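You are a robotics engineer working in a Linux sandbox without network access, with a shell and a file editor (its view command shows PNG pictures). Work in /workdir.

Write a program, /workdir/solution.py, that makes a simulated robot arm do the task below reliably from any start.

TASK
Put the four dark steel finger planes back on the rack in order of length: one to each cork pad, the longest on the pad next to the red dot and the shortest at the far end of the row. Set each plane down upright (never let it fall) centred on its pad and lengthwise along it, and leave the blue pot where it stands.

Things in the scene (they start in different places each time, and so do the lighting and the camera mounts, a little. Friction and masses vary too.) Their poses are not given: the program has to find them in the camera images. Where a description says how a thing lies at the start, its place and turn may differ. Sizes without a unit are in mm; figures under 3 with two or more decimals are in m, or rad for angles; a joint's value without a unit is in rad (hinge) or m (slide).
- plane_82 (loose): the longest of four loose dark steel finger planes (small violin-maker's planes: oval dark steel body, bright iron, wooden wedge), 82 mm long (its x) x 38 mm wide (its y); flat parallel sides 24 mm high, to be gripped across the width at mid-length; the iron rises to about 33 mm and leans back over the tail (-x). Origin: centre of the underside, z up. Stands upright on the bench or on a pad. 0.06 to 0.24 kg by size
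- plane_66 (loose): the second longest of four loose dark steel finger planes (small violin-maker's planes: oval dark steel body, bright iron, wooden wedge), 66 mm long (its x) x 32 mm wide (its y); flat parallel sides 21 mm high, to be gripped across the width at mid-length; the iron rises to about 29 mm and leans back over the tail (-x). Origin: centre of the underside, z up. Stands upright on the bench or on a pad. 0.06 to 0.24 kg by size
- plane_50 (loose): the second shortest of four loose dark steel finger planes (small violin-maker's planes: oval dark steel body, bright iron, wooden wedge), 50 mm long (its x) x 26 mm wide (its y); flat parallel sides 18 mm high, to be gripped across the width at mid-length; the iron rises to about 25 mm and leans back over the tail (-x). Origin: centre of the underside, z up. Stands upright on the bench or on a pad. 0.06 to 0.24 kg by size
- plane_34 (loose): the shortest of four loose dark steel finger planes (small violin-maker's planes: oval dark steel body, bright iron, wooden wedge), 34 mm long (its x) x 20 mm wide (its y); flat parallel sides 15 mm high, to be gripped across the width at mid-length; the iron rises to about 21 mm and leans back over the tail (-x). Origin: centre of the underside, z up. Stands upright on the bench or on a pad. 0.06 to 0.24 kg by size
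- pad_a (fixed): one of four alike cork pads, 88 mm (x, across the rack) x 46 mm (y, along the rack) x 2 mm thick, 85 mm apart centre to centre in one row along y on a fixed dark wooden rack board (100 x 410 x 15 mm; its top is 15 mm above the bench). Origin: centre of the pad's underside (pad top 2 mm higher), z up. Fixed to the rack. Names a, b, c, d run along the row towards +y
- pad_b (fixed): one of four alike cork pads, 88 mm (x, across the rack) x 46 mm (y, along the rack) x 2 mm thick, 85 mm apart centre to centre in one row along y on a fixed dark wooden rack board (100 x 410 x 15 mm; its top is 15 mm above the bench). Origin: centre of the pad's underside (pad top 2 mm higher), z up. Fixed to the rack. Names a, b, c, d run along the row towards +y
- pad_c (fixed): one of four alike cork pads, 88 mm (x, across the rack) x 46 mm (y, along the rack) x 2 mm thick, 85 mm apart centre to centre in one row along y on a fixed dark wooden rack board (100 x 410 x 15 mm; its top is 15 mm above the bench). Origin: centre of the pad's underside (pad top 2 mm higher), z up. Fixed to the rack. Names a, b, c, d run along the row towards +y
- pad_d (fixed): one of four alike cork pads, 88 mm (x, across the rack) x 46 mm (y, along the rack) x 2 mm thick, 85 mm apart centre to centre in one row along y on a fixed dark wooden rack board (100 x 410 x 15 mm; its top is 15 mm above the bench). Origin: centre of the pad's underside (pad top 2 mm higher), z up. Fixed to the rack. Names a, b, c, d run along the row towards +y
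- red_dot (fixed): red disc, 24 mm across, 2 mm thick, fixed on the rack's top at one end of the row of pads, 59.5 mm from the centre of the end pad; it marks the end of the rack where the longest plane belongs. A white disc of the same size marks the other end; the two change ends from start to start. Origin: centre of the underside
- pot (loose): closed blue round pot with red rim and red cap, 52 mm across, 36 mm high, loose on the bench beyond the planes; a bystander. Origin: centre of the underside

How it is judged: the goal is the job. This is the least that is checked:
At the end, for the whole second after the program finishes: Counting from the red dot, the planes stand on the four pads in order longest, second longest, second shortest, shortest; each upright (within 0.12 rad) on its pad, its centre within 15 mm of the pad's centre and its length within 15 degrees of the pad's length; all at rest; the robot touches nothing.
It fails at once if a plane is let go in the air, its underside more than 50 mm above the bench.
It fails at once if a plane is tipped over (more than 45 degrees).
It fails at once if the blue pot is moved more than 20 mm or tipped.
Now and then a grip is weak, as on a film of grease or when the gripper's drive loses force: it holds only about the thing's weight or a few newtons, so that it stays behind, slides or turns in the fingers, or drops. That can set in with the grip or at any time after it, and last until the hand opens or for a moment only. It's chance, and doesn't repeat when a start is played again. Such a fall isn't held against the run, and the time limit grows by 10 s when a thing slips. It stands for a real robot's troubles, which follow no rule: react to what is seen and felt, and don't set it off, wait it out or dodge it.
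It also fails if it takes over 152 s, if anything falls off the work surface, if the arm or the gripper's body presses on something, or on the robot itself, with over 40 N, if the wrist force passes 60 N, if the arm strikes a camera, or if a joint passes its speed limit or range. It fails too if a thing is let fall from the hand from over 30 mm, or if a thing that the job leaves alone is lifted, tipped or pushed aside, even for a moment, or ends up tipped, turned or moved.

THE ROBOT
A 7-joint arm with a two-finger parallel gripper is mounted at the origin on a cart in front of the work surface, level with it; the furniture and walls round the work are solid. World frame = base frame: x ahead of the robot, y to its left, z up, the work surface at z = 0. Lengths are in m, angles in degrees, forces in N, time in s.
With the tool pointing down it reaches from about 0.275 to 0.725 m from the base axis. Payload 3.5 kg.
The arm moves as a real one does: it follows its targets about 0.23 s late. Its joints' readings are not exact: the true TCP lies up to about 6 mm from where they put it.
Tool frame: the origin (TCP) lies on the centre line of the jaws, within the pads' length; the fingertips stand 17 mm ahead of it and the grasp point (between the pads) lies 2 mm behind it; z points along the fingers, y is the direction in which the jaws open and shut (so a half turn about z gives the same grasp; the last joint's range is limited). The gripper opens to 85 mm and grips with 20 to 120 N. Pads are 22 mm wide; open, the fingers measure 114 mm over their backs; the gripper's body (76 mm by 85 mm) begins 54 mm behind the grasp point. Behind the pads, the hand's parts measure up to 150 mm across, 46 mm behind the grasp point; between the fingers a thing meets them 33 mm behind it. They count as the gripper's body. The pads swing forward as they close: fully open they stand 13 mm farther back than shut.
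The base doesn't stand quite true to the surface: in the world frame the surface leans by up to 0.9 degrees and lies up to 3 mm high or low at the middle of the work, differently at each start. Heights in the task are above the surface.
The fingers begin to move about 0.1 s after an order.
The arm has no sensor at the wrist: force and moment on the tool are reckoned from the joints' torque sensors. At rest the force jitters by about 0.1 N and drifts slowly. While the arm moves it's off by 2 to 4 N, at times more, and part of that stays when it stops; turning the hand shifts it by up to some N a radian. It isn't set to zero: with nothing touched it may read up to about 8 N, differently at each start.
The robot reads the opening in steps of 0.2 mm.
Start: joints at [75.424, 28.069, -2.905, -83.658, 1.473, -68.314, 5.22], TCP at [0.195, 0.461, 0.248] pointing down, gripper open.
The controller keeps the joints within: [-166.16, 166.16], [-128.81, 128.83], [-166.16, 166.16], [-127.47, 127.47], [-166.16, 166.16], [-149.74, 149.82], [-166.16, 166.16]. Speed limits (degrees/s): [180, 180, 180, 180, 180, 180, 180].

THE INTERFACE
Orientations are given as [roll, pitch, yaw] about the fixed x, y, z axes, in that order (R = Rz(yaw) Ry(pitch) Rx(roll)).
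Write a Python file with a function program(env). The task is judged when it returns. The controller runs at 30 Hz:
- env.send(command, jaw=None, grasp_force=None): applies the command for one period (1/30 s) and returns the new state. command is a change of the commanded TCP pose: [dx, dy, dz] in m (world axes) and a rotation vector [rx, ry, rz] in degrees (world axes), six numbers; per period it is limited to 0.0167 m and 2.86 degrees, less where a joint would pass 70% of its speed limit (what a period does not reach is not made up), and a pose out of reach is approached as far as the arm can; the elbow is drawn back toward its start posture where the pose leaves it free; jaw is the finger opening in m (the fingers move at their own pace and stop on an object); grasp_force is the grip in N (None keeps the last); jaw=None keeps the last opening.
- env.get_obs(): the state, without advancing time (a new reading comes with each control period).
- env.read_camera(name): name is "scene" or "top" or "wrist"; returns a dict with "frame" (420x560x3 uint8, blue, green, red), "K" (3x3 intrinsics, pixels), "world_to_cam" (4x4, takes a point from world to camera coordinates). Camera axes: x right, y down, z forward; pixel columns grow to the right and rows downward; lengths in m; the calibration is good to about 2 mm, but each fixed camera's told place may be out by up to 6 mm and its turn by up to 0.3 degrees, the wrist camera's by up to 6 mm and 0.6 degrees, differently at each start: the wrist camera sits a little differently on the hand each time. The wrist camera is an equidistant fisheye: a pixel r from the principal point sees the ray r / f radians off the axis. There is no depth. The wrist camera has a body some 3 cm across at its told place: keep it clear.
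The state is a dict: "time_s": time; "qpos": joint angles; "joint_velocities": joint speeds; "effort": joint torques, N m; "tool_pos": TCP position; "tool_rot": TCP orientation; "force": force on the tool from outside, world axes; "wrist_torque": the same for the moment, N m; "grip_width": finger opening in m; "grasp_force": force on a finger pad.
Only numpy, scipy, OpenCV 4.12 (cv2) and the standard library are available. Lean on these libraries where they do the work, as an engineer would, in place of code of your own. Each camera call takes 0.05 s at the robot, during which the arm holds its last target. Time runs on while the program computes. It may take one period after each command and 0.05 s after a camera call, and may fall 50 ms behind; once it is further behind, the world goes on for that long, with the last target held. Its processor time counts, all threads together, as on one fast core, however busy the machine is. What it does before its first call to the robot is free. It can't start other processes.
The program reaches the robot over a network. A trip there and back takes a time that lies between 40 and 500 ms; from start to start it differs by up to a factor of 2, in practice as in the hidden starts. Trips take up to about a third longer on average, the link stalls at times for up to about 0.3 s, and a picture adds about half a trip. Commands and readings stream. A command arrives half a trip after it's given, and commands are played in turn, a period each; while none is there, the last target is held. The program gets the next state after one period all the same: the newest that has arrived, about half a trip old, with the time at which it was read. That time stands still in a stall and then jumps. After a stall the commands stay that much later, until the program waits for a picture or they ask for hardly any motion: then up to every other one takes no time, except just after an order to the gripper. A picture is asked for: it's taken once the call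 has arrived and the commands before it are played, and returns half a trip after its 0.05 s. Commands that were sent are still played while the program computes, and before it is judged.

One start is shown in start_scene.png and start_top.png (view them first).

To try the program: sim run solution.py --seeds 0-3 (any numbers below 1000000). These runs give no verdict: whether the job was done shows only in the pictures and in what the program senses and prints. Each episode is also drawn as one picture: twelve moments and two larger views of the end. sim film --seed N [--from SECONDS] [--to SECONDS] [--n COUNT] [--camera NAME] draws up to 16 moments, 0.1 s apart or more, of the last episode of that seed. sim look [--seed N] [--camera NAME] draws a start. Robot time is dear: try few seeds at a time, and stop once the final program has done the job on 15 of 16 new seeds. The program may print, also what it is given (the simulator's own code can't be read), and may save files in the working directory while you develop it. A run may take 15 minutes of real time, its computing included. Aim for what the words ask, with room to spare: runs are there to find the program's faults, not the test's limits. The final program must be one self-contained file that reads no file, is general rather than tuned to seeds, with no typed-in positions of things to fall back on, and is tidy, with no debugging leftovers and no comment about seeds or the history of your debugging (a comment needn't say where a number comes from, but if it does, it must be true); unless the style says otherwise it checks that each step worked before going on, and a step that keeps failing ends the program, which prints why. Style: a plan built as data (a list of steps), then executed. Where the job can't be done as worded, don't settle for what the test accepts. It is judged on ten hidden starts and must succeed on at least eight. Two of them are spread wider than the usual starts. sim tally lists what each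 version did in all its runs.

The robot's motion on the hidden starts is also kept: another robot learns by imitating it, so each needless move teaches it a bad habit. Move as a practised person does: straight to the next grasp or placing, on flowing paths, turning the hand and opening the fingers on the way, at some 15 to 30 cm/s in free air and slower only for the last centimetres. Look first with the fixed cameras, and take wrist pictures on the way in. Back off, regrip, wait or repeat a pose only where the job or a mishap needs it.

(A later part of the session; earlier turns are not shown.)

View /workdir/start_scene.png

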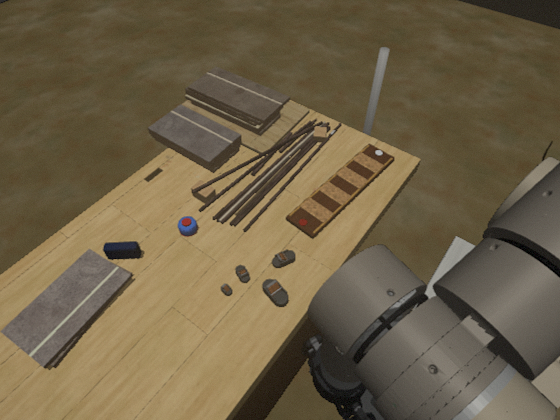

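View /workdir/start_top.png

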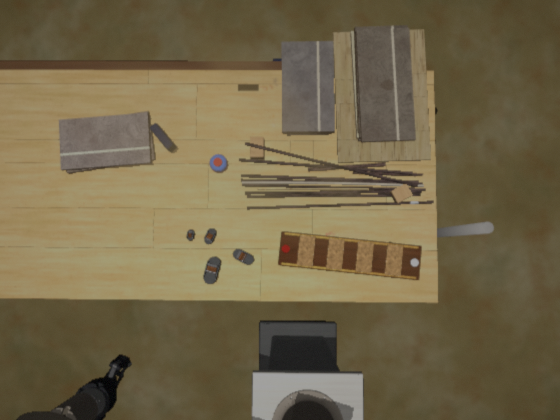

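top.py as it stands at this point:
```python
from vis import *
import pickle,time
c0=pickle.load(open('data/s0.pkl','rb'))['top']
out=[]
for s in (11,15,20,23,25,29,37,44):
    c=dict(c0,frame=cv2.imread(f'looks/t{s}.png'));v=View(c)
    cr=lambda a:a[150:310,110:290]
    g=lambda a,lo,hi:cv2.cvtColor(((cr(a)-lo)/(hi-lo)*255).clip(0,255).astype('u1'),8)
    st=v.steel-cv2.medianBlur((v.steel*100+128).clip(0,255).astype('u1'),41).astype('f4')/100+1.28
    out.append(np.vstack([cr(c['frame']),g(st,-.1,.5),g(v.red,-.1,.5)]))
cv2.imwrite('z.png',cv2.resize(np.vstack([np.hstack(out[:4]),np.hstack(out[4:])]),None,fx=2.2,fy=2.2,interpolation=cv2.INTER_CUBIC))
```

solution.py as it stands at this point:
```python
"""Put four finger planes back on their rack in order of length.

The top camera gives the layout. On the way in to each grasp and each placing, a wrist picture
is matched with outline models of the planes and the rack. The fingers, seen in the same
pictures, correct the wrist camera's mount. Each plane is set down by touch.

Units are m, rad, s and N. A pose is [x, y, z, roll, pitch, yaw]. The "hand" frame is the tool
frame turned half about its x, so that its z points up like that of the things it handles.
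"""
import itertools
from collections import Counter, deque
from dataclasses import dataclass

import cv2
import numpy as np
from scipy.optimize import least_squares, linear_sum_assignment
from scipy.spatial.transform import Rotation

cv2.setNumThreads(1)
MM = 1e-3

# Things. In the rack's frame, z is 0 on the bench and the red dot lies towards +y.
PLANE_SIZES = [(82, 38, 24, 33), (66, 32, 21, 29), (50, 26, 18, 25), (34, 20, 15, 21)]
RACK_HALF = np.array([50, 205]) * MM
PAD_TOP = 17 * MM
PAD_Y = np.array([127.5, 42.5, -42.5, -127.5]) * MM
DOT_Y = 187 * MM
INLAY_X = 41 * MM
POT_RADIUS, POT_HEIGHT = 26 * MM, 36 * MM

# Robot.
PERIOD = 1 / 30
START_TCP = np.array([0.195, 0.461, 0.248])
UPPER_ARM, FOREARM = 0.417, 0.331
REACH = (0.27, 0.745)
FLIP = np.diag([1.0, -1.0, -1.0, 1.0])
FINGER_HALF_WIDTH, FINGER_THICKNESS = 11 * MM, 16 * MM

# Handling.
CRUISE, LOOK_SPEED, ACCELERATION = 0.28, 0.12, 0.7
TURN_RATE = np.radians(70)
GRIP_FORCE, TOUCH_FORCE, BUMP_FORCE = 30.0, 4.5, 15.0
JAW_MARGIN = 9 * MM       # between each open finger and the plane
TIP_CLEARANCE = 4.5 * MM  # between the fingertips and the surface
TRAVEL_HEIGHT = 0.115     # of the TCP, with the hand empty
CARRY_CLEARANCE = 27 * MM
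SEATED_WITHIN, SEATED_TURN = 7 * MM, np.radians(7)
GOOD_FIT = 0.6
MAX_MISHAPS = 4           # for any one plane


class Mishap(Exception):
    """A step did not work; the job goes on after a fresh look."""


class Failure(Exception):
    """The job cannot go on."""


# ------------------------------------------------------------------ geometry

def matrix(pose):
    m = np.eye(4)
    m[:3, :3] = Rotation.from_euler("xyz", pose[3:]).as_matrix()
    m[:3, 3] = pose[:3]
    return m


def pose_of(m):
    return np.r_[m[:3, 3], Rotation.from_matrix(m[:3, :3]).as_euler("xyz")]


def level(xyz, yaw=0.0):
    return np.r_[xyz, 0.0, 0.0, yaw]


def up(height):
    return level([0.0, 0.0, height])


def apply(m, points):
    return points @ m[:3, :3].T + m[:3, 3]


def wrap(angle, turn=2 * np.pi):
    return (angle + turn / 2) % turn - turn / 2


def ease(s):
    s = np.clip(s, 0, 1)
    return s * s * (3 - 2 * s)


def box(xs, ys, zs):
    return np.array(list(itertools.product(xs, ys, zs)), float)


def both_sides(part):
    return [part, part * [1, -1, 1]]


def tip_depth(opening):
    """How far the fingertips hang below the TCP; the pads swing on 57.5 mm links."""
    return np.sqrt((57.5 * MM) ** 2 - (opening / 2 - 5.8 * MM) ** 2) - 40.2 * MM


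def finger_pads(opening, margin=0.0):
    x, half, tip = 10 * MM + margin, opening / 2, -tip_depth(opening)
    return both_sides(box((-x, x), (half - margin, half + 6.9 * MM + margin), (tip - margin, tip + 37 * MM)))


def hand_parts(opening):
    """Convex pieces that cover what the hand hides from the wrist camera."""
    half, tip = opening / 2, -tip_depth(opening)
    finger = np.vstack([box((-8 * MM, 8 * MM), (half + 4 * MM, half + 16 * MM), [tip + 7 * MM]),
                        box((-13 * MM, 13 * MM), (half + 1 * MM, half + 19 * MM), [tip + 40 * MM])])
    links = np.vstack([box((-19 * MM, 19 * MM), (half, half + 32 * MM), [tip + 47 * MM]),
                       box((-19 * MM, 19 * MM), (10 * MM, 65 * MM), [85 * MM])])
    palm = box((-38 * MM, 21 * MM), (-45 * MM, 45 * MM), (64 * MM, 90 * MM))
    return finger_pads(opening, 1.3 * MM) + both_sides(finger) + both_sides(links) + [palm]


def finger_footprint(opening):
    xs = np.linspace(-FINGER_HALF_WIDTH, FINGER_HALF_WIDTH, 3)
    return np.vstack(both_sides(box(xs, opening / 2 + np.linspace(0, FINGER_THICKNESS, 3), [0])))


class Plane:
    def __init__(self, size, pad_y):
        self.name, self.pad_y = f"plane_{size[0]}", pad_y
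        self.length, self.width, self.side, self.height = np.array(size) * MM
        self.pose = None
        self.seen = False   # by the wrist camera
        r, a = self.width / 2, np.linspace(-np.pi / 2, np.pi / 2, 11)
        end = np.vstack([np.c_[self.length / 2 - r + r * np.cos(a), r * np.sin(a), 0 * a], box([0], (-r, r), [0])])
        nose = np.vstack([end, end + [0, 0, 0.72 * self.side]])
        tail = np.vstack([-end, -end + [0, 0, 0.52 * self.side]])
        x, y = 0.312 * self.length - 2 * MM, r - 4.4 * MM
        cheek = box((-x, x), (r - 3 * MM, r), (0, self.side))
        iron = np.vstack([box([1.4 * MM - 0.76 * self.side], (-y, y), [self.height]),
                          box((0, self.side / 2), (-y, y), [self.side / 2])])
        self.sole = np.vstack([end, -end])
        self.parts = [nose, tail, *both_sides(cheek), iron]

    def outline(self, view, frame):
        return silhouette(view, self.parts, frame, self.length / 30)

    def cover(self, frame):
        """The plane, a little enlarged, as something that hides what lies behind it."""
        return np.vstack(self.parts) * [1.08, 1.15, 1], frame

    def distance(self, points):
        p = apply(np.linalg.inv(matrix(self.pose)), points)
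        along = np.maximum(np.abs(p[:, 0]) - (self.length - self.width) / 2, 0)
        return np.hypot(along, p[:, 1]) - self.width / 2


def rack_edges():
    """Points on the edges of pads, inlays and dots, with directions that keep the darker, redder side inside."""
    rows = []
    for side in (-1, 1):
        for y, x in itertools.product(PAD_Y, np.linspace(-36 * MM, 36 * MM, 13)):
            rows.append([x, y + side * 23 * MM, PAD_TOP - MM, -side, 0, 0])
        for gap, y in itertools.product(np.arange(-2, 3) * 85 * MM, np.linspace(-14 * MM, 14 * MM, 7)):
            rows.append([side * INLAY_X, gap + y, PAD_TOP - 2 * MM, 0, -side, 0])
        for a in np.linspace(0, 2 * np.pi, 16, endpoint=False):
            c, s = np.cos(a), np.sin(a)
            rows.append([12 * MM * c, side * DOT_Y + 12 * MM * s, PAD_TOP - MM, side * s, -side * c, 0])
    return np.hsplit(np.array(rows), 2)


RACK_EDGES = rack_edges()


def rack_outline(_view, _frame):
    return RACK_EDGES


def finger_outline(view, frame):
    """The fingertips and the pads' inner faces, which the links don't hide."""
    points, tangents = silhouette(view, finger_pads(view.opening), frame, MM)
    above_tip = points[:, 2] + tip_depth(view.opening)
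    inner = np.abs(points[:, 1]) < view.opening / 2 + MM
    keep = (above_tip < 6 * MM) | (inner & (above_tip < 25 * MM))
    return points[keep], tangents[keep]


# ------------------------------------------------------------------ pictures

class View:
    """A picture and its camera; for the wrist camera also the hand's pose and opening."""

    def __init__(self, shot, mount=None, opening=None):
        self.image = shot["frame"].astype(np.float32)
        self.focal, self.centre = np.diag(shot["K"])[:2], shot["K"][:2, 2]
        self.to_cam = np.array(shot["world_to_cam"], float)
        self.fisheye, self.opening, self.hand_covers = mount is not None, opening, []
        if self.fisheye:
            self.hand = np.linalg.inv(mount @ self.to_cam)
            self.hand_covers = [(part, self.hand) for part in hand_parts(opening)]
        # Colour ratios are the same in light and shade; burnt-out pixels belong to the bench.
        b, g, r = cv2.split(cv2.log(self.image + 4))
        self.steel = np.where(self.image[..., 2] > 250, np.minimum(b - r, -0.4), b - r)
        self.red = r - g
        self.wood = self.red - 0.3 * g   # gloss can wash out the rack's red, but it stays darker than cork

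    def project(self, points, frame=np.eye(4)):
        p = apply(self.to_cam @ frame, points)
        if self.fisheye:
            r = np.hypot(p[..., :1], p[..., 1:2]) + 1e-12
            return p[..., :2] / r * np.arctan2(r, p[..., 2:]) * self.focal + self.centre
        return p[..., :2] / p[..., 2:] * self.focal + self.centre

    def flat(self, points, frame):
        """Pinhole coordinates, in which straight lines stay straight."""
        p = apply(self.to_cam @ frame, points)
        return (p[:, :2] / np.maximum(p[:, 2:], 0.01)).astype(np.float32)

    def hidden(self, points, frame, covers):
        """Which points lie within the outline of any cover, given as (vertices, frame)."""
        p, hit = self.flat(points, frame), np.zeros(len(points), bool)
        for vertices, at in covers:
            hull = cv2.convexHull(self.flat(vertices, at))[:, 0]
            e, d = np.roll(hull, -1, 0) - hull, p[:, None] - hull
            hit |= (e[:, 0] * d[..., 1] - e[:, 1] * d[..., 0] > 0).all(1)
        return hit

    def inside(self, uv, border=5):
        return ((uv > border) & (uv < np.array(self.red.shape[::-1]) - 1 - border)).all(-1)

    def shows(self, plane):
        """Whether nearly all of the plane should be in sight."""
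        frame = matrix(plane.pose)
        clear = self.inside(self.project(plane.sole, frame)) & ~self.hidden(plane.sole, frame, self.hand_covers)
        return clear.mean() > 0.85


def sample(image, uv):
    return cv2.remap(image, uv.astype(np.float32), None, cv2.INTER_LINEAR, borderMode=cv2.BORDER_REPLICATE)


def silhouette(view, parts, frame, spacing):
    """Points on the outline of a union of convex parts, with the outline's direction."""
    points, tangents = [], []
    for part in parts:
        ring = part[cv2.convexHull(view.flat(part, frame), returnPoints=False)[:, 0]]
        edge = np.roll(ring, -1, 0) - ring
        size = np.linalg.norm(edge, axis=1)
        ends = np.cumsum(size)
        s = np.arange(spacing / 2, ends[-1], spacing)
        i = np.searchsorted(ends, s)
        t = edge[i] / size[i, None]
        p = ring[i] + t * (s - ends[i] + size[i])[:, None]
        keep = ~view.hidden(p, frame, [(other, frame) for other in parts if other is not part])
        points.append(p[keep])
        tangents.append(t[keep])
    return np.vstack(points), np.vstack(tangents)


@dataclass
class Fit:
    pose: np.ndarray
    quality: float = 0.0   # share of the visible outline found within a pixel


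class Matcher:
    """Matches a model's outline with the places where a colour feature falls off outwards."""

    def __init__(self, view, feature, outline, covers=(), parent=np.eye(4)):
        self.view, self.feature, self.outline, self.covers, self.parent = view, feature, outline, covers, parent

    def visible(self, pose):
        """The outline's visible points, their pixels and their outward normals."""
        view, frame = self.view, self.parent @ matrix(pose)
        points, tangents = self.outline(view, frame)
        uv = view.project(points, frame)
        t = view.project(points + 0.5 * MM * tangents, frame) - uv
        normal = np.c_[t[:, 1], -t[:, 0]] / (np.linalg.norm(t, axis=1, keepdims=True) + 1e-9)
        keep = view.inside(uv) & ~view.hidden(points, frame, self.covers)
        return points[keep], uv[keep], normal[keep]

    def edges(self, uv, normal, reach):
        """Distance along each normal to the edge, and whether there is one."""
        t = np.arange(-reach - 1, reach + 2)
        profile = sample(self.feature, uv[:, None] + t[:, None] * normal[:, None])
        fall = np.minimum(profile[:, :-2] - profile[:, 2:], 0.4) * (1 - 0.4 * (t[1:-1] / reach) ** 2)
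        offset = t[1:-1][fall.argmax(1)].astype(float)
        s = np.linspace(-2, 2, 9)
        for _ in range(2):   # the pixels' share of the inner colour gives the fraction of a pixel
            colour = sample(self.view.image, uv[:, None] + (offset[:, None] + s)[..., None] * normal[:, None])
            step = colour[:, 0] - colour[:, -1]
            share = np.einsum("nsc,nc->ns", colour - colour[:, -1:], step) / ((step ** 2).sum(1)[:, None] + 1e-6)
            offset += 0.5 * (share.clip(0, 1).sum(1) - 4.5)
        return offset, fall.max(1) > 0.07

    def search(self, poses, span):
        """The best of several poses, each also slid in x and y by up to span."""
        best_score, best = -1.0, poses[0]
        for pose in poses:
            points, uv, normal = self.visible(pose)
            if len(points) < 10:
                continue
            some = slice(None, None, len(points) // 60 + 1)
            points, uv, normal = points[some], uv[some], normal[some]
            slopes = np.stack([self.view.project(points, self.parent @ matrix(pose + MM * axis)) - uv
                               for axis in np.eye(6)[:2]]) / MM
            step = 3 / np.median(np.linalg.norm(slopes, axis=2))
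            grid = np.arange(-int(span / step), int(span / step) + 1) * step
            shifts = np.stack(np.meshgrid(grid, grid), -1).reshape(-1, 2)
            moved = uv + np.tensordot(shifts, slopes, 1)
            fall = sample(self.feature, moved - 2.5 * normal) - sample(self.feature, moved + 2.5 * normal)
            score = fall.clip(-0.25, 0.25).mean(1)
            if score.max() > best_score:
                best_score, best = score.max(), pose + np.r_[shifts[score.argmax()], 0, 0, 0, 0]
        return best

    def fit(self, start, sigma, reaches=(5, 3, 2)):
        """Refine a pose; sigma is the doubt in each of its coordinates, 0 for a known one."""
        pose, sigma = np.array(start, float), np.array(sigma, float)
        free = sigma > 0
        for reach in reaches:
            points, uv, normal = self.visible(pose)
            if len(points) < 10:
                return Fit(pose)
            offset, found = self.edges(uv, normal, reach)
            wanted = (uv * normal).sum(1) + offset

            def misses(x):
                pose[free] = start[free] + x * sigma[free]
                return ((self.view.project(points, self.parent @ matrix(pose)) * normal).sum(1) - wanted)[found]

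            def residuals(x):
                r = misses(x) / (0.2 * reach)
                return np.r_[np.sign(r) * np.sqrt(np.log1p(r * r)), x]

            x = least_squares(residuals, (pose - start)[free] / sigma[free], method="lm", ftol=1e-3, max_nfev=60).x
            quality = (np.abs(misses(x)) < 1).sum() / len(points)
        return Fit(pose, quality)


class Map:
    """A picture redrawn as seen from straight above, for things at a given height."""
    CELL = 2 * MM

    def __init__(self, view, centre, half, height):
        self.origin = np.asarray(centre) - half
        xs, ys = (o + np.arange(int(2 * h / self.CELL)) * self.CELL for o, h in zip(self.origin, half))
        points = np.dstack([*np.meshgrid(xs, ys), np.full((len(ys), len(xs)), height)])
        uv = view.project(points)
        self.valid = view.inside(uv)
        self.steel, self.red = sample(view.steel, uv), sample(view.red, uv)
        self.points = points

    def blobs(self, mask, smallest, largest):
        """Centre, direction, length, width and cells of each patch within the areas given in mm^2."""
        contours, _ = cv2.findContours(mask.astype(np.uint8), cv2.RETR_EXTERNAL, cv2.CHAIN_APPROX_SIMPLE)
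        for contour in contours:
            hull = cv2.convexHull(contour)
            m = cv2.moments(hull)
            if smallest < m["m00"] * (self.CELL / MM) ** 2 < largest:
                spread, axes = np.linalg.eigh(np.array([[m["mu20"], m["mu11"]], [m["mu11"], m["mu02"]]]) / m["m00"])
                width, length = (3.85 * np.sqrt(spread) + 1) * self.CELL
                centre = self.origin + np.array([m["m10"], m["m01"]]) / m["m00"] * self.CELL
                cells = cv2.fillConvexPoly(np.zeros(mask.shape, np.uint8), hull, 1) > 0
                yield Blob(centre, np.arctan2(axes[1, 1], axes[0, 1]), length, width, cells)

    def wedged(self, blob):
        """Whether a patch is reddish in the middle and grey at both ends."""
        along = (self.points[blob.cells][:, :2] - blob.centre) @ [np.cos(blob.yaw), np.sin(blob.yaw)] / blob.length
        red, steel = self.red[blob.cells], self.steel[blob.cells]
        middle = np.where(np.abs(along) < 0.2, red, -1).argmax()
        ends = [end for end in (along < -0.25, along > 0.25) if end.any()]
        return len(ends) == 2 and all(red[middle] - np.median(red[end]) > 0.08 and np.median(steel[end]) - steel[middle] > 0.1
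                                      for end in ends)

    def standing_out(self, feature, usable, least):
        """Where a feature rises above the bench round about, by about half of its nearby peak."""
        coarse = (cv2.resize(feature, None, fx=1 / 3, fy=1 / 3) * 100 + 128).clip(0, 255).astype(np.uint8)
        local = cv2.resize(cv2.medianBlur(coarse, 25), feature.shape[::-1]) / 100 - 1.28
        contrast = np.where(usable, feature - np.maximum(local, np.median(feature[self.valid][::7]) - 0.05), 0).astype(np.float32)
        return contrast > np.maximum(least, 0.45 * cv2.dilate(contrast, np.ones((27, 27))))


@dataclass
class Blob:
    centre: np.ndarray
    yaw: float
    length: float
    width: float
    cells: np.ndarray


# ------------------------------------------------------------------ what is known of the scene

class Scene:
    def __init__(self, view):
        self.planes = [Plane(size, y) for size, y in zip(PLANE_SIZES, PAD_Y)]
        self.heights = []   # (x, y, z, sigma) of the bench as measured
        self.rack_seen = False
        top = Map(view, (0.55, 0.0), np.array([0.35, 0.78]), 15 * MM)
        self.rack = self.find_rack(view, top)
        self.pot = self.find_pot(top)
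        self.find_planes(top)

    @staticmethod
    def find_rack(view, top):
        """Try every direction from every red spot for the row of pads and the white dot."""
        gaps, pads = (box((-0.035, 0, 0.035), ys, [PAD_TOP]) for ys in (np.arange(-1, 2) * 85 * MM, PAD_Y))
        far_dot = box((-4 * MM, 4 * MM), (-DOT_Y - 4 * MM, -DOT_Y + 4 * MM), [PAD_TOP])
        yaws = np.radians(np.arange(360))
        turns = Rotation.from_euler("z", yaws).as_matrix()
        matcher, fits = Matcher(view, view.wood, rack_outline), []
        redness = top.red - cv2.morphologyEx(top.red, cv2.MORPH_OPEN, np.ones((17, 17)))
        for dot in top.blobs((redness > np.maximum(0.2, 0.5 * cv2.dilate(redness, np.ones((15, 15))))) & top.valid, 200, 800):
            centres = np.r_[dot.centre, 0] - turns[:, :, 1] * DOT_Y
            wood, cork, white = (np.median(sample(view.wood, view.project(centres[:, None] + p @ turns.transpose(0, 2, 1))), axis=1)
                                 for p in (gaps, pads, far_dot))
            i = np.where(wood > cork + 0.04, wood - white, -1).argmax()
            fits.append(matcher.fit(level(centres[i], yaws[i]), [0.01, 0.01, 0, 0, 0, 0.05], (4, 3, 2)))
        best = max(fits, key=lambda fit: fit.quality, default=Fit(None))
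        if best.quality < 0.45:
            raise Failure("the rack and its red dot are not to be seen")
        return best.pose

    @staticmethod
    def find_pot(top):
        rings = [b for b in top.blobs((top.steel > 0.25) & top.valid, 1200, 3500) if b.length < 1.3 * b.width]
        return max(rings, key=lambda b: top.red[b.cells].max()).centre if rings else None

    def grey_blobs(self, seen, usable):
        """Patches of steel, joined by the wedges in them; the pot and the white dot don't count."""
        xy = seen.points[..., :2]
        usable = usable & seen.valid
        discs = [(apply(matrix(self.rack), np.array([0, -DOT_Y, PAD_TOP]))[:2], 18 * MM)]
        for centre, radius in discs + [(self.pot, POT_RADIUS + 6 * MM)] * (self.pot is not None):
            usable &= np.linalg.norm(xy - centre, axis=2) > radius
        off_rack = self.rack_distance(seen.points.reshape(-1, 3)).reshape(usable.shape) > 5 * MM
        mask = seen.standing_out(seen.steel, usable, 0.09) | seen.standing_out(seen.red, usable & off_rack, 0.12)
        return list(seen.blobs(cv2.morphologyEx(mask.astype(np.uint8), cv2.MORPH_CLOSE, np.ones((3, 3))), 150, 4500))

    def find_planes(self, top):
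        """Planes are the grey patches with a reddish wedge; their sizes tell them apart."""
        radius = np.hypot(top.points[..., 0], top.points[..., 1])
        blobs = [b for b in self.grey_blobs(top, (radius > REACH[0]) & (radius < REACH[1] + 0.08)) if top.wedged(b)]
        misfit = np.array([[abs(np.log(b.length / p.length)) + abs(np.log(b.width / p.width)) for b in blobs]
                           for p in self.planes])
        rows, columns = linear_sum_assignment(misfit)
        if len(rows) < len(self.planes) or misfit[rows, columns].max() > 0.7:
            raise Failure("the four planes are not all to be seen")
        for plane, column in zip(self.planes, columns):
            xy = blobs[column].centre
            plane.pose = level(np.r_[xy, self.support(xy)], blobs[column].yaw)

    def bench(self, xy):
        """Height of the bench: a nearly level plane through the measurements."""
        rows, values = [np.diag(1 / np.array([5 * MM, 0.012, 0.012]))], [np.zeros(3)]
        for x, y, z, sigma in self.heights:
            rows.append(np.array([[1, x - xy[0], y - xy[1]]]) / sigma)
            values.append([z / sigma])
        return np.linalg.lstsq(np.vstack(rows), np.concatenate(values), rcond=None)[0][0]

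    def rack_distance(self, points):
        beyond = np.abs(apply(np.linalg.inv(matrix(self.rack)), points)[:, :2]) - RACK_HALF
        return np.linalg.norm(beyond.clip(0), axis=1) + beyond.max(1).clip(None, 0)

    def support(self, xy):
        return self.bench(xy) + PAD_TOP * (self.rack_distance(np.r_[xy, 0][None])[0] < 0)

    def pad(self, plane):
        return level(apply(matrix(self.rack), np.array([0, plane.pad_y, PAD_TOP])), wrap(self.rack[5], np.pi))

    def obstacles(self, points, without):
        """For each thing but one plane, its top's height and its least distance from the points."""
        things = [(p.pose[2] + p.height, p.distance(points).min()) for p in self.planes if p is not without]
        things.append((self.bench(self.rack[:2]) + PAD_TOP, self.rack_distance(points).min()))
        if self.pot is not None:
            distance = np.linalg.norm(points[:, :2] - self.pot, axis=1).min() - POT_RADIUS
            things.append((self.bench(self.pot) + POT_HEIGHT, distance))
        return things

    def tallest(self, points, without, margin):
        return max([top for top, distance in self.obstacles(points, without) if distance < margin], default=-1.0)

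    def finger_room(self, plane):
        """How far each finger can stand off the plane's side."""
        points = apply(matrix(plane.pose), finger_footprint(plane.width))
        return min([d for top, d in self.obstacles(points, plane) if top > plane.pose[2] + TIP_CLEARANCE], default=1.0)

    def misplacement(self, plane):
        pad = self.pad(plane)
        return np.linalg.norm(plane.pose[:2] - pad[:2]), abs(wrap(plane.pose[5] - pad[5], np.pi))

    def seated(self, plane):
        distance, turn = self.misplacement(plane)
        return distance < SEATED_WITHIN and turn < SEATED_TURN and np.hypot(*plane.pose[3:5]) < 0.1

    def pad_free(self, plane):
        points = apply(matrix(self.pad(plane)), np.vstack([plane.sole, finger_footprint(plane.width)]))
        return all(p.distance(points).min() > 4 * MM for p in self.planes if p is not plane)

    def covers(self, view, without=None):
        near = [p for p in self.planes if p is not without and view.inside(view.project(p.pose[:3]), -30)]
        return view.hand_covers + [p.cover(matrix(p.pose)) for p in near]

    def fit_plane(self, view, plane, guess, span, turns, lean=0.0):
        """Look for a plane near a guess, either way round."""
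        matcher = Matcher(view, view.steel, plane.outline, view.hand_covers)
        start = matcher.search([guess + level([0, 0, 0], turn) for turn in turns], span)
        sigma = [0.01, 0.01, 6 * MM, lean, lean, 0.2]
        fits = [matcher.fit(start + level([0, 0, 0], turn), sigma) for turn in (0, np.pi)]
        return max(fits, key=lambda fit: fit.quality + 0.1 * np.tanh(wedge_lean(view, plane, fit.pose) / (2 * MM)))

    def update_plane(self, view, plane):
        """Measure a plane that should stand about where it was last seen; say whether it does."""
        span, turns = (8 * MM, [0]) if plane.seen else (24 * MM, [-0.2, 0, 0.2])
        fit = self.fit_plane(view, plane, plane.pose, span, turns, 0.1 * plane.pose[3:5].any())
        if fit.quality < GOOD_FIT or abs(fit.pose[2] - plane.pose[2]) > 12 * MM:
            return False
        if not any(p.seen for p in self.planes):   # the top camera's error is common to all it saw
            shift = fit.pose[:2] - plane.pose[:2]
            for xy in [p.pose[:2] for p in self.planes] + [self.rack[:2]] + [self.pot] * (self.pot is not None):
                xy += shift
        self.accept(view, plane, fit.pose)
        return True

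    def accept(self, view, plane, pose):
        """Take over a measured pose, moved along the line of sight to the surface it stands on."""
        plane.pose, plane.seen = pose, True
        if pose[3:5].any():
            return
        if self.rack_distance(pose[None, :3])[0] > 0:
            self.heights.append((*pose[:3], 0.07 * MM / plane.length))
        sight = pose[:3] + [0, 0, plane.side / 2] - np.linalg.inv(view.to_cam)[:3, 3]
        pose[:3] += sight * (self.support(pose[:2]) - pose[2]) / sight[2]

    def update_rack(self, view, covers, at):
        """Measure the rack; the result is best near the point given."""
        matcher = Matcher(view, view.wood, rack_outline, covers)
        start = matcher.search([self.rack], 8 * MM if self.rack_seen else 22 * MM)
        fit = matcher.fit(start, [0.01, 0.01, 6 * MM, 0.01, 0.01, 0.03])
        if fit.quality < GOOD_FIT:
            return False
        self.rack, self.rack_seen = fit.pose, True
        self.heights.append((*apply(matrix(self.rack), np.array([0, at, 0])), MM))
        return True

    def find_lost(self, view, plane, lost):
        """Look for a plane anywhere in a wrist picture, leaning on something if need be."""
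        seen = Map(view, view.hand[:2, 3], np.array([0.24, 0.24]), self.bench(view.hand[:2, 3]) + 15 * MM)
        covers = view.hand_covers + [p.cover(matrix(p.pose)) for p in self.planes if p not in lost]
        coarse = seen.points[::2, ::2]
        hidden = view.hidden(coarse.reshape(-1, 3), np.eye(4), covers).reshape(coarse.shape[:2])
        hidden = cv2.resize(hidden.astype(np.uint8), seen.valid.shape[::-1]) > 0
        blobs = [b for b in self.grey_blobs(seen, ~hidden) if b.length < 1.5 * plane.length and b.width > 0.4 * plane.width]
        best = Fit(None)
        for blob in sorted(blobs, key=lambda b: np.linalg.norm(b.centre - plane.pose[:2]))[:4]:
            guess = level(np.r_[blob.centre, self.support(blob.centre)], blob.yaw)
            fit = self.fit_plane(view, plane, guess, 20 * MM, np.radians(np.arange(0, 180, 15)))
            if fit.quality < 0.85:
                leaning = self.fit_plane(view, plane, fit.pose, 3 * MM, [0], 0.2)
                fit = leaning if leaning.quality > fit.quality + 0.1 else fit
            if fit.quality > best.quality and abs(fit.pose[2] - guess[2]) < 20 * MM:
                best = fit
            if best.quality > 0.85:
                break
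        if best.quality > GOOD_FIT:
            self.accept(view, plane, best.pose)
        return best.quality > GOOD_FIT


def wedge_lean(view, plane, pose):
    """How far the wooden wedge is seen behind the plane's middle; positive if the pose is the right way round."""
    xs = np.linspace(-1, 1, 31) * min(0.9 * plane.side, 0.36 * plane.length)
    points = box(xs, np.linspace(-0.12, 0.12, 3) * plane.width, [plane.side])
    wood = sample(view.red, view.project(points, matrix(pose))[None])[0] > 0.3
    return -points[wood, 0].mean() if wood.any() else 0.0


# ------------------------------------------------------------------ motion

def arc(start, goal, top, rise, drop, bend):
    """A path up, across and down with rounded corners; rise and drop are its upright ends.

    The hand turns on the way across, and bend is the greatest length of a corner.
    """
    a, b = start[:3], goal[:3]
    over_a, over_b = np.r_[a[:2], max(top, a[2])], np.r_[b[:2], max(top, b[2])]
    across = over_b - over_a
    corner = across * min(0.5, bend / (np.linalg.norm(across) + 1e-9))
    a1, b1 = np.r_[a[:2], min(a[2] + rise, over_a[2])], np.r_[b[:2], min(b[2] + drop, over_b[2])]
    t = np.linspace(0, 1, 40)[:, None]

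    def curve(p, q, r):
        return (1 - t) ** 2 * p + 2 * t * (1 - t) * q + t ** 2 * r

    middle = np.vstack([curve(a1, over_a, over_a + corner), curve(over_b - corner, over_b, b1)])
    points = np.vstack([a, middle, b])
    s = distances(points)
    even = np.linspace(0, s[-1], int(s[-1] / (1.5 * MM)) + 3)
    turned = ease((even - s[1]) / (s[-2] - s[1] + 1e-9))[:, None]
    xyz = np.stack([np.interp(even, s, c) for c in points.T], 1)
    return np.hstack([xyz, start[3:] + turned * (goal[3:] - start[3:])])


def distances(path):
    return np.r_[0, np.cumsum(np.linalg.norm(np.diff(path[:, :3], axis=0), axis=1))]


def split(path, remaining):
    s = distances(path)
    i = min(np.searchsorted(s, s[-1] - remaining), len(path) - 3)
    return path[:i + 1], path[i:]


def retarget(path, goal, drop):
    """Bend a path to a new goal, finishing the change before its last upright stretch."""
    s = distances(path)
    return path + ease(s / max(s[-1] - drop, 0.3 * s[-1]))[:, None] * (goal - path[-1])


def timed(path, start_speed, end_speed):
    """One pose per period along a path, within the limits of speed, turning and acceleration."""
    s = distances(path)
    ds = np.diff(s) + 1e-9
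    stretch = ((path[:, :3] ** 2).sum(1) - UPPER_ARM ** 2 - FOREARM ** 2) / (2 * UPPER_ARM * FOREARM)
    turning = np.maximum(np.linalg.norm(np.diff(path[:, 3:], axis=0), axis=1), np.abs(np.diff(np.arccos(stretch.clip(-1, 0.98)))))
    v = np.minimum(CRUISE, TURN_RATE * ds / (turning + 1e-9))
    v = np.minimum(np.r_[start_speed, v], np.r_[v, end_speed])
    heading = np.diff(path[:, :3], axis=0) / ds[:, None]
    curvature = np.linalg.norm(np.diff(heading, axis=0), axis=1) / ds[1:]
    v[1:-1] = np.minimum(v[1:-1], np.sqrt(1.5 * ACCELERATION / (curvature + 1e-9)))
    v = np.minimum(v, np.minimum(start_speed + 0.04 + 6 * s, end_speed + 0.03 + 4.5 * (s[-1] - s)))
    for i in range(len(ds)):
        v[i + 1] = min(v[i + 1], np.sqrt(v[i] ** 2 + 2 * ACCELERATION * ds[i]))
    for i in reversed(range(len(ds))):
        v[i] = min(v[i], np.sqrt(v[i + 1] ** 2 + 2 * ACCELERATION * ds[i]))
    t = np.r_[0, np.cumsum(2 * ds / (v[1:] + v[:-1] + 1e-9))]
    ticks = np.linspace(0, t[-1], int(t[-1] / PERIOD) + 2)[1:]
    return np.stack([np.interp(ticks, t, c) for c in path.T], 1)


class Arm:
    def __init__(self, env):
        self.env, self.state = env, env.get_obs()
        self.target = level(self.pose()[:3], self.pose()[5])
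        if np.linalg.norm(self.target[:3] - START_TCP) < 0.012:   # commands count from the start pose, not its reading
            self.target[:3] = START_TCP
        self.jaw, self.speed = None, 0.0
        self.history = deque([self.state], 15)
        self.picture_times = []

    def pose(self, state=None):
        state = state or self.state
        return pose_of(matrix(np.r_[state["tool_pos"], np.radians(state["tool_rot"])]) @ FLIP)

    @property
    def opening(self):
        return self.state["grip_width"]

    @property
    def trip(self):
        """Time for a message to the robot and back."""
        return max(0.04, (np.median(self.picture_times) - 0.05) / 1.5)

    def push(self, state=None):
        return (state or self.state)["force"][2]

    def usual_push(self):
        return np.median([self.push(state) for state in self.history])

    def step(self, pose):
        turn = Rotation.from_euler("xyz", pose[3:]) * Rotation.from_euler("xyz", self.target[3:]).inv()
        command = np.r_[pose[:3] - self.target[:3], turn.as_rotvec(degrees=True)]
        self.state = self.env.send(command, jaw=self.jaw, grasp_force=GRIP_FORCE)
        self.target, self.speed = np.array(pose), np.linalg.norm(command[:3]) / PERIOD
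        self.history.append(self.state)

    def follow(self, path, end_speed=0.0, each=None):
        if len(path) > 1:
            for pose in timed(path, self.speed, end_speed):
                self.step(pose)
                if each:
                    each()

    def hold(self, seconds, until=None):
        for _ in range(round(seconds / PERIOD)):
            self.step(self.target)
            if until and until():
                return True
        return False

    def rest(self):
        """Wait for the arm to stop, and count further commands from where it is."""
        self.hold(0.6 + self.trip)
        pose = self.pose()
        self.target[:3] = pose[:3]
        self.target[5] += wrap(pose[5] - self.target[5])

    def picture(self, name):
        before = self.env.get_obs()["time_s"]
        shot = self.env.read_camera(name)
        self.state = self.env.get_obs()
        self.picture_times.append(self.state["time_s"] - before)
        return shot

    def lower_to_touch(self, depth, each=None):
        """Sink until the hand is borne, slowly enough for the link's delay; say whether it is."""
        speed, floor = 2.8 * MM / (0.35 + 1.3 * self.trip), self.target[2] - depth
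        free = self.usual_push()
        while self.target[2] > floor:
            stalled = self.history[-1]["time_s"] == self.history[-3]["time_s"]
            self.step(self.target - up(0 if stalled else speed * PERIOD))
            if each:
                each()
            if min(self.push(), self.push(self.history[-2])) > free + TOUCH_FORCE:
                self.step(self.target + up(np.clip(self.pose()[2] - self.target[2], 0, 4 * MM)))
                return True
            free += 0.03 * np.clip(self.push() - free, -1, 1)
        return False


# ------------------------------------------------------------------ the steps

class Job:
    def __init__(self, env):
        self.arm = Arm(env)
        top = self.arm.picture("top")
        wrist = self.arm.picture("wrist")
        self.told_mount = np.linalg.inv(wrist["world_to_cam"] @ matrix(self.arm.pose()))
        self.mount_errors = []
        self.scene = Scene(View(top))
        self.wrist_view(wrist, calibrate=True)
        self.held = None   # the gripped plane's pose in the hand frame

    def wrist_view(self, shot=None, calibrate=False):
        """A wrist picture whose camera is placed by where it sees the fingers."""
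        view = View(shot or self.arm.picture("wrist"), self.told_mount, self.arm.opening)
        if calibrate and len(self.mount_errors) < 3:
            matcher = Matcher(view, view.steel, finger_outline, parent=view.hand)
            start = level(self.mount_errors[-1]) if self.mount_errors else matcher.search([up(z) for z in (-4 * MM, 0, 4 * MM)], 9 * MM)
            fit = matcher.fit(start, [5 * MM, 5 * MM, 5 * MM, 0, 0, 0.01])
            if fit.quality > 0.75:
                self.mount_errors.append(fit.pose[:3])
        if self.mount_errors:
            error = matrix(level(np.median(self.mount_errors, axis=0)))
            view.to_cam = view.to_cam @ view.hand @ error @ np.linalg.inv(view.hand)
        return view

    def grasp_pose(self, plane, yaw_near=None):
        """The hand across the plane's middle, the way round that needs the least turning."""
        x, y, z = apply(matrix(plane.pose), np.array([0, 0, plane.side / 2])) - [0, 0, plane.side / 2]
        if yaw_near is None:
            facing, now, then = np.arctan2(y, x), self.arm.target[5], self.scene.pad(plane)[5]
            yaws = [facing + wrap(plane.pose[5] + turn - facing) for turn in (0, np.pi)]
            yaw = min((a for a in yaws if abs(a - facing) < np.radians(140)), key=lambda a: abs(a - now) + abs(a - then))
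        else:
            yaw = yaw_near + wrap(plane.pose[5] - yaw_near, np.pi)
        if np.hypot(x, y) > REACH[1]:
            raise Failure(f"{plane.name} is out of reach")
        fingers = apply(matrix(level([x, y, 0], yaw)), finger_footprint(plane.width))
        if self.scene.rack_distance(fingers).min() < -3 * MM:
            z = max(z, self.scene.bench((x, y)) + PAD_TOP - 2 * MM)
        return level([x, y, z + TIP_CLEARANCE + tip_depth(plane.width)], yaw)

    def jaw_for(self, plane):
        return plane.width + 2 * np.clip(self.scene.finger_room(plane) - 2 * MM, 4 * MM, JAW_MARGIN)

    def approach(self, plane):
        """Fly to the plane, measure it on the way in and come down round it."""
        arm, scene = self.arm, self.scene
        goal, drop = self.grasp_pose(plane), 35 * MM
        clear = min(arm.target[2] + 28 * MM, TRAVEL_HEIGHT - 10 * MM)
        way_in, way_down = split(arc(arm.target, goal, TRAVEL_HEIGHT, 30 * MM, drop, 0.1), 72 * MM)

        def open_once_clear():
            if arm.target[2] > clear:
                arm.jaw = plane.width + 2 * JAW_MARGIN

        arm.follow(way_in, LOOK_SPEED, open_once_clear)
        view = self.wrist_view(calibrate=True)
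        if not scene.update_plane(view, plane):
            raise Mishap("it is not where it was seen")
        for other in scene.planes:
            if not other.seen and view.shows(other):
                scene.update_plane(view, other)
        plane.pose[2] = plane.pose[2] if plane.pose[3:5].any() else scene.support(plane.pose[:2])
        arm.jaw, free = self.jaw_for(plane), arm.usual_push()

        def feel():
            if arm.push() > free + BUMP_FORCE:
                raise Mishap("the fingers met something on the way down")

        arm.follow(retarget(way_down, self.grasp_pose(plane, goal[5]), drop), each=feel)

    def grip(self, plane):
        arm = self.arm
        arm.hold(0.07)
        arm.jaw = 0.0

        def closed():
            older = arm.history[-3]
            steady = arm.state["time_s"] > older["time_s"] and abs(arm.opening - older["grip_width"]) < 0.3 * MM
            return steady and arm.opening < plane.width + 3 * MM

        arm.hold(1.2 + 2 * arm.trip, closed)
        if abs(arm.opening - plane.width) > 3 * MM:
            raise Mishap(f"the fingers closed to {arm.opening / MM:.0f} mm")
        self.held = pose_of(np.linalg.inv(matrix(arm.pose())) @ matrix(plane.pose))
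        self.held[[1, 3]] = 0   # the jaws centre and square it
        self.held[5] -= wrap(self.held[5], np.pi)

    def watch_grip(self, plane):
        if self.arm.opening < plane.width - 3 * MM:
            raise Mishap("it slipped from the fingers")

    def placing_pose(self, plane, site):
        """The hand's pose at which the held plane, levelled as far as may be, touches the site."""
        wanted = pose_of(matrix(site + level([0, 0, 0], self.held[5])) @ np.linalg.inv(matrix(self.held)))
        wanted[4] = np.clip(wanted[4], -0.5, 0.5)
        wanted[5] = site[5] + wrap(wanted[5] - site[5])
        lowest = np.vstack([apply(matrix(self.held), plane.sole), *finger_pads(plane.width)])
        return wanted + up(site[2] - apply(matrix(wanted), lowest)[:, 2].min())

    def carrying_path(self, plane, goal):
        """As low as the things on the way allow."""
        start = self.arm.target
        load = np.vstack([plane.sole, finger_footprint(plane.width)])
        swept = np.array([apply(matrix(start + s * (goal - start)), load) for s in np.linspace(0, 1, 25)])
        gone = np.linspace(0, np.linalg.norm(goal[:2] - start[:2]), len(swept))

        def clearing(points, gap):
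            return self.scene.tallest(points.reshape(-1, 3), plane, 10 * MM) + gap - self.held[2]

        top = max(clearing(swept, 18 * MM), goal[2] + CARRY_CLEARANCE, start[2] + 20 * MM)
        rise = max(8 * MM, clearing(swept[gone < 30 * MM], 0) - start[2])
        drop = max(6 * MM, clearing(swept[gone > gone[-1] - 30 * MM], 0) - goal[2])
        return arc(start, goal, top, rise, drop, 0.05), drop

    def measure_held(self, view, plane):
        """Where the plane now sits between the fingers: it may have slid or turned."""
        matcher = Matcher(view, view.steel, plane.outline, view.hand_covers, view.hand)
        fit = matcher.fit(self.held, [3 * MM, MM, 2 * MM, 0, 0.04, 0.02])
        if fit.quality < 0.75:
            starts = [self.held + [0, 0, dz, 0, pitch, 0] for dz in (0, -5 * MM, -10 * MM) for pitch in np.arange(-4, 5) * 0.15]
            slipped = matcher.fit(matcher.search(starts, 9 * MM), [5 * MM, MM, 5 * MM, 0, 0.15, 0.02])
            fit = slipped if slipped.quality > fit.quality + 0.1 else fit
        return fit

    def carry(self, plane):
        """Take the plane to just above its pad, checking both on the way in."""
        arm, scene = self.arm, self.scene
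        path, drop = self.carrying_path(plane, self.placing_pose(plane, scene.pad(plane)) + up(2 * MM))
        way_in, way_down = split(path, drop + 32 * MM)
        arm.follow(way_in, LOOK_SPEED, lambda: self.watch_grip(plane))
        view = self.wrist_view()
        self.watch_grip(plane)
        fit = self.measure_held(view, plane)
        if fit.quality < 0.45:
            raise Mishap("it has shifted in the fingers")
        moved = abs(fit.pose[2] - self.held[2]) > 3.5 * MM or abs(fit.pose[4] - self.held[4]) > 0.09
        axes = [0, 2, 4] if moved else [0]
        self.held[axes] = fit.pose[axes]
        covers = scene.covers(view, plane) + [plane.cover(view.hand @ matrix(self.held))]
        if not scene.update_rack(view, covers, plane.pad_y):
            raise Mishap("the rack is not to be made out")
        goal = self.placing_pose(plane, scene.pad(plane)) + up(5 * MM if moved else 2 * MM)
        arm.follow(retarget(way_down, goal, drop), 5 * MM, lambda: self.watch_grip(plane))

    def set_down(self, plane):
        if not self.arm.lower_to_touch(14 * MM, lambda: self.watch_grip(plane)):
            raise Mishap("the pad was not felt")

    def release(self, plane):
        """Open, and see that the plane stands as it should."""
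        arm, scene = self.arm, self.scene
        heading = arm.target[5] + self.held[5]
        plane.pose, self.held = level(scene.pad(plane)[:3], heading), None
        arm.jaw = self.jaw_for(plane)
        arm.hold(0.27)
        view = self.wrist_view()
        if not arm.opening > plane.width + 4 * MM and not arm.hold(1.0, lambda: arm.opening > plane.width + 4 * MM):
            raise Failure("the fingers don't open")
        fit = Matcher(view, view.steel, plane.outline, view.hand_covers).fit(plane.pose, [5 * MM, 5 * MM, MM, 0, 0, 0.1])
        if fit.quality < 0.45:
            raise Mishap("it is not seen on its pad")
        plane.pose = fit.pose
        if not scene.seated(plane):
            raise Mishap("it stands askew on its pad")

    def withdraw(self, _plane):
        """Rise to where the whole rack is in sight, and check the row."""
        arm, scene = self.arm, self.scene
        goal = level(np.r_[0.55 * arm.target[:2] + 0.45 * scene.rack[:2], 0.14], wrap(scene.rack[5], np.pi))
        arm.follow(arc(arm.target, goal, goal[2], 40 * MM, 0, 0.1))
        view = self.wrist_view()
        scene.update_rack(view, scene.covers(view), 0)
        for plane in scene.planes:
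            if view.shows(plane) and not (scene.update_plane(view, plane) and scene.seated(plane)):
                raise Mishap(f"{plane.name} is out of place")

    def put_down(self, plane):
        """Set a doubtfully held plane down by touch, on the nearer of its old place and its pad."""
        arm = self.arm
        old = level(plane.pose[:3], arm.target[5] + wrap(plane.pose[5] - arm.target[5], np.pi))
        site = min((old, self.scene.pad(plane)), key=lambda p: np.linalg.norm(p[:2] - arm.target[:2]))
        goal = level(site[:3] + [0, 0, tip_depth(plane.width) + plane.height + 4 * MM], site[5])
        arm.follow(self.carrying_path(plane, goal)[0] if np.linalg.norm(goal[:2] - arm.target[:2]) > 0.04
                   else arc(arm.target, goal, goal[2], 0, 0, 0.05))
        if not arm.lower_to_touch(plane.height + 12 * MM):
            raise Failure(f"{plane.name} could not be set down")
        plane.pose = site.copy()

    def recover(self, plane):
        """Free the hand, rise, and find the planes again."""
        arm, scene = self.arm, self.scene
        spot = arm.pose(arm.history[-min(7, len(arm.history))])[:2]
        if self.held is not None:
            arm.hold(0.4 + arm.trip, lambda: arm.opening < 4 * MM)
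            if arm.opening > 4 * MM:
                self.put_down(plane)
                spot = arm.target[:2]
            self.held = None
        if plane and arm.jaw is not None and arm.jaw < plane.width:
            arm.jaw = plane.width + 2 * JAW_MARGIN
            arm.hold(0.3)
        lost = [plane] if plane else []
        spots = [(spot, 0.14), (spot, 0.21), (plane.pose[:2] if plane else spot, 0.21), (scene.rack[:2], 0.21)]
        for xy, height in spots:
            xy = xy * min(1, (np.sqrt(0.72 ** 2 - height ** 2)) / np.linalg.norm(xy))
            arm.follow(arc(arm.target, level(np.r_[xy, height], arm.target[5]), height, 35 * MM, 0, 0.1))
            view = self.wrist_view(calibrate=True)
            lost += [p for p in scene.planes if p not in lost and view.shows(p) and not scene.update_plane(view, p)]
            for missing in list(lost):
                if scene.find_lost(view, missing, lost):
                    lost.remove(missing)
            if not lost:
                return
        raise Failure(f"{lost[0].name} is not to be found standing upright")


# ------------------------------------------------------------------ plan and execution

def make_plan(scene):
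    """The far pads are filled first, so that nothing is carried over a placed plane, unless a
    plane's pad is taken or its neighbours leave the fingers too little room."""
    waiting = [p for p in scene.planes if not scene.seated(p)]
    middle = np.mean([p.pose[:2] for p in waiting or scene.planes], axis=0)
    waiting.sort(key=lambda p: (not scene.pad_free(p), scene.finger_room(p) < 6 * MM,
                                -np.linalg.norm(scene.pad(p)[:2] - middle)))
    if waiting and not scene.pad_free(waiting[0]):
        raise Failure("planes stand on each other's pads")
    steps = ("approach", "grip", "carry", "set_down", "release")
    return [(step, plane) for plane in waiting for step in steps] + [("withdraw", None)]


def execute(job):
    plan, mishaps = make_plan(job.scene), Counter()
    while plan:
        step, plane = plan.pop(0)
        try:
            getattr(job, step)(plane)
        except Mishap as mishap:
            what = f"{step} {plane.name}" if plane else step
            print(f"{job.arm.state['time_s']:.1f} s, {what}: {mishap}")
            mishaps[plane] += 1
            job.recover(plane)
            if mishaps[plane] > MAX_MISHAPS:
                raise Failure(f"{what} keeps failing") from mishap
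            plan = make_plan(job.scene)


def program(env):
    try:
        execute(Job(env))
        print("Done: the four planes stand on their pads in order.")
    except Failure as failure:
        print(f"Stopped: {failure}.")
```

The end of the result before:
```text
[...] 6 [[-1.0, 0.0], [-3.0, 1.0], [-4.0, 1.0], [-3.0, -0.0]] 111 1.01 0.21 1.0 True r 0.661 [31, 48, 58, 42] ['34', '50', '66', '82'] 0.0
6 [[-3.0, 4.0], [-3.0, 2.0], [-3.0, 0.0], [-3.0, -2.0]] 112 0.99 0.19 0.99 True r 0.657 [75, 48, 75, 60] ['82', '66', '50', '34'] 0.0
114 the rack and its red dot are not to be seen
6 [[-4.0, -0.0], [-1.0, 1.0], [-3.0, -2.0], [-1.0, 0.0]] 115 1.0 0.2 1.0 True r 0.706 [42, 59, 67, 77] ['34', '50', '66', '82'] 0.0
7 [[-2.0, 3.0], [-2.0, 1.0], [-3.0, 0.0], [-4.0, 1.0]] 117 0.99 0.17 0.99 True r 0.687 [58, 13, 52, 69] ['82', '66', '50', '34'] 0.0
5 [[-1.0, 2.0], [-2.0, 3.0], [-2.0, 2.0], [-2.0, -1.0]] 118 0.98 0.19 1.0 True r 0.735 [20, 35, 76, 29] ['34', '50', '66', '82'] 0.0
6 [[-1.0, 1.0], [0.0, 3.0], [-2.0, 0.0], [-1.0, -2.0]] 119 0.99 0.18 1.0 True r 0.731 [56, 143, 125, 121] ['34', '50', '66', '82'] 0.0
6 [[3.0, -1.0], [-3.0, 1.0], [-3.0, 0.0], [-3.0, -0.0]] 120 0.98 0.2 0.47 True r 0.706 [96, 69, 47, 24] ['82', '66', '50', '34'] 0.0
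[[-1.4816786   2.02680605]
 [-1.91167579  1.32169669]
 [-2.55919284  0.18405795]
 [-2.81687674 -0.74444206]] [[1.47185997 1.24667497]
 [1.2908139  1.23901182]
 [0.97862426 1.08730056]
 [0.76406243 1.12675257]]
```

```bash
cd /workdir; python3 - <<'E'
s=open('solution.py').read()
a=s.index('        gaps, pads = (box'); b=s.index('        best = max(fits, key=lambda fit: fit.quality, default')
s=s[:a]+'''        points, tangents = (a[::2] for a in RACK_EDGES)
        inward = 6 * MM * np.cross(tangents, [0, 0, 1])
        yaws = np.radians(np.arange(360))
        turns = Rotation.from_euler("z", yaws).as_matrix()
        inner, outer = ((points + side * inward - [0, DOT_Y, 0]) @ turns.transpose(0, 2, 1) for side in (1, -1))
        redness = top.red - cv2.morphologyEx(top.red, cv2.MORPH_OPEN, np.ones((17, 17)))
        red = top.valid & (redness > np.maximum(0.2, 0.5 * cv2.dilate(redness, np.ones((15, 15)))))
        matcher, fits = Matcher(view, view.wood, rack_outline), []
        for dot in top.blobs(red, 200, 800):
            spot = np.r_[dot.centre, 0]
            fall = sample(view.wood, view.project(spot + inner)) - sample(view.wood, view.project(spot + outer))
            i = fall.clip(-0.15, 0.15).mean(1).argmax()
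            fits.append(matcher.fit(level(spot - turns[i, :, 1] * DOT_Y, yaws[i]), [0.01, 0.01, 0, 0, 0, 0.05], (3, 2)))
'''+s[b:]
s=s.replace("for the row of pads and the white dot","for the rack's pattern").replace("best.quality < 0.45:\n            raise Failure(\"the rack","best.quality < GOOD_FIT:\n            raise Failure(\"the rack")
open('solution.py','w').write(s)
E
cat > t2.py <<'E'
from solution import *
import pickle,sys
c0=pickle.load(open('data/s0.pkl','rb'))['top'];o=[]
for s in map(int,sys.argv[1:]):
    v=View(dict(c0,frame=cv2.imread(f'looks/t{s}.png')));sc=Scene.__new__(Scene);top=Map(v,(0.55,0.),np.array([.35,.78]),.015)
    sc.rack=Scene.find_rack(v,top);sc.pot=Scene.find_pot(top);rad=np.hypot(top.points[...,0],top.points[...,1])
    im=sample(v.image,v.project(top.points)).astype('u1')
    for b in sc.grey_blobs(top,(rad>.27)&(rad<.825)):
        cv2.drawContours(im,cv2.findContours(b.cells.astype('u1'),0,1)[0],-1,(0,255,0) if top.wedged(b) else (0,0,255))
    o.append(im[100:])
cv2.imwrite('z.png',cv2.resize(np.hstack(o),None,fx=1.2,fy=1.2))
E
python3 t2.py 18 74 76 81 90
```

View /workdir/z.png

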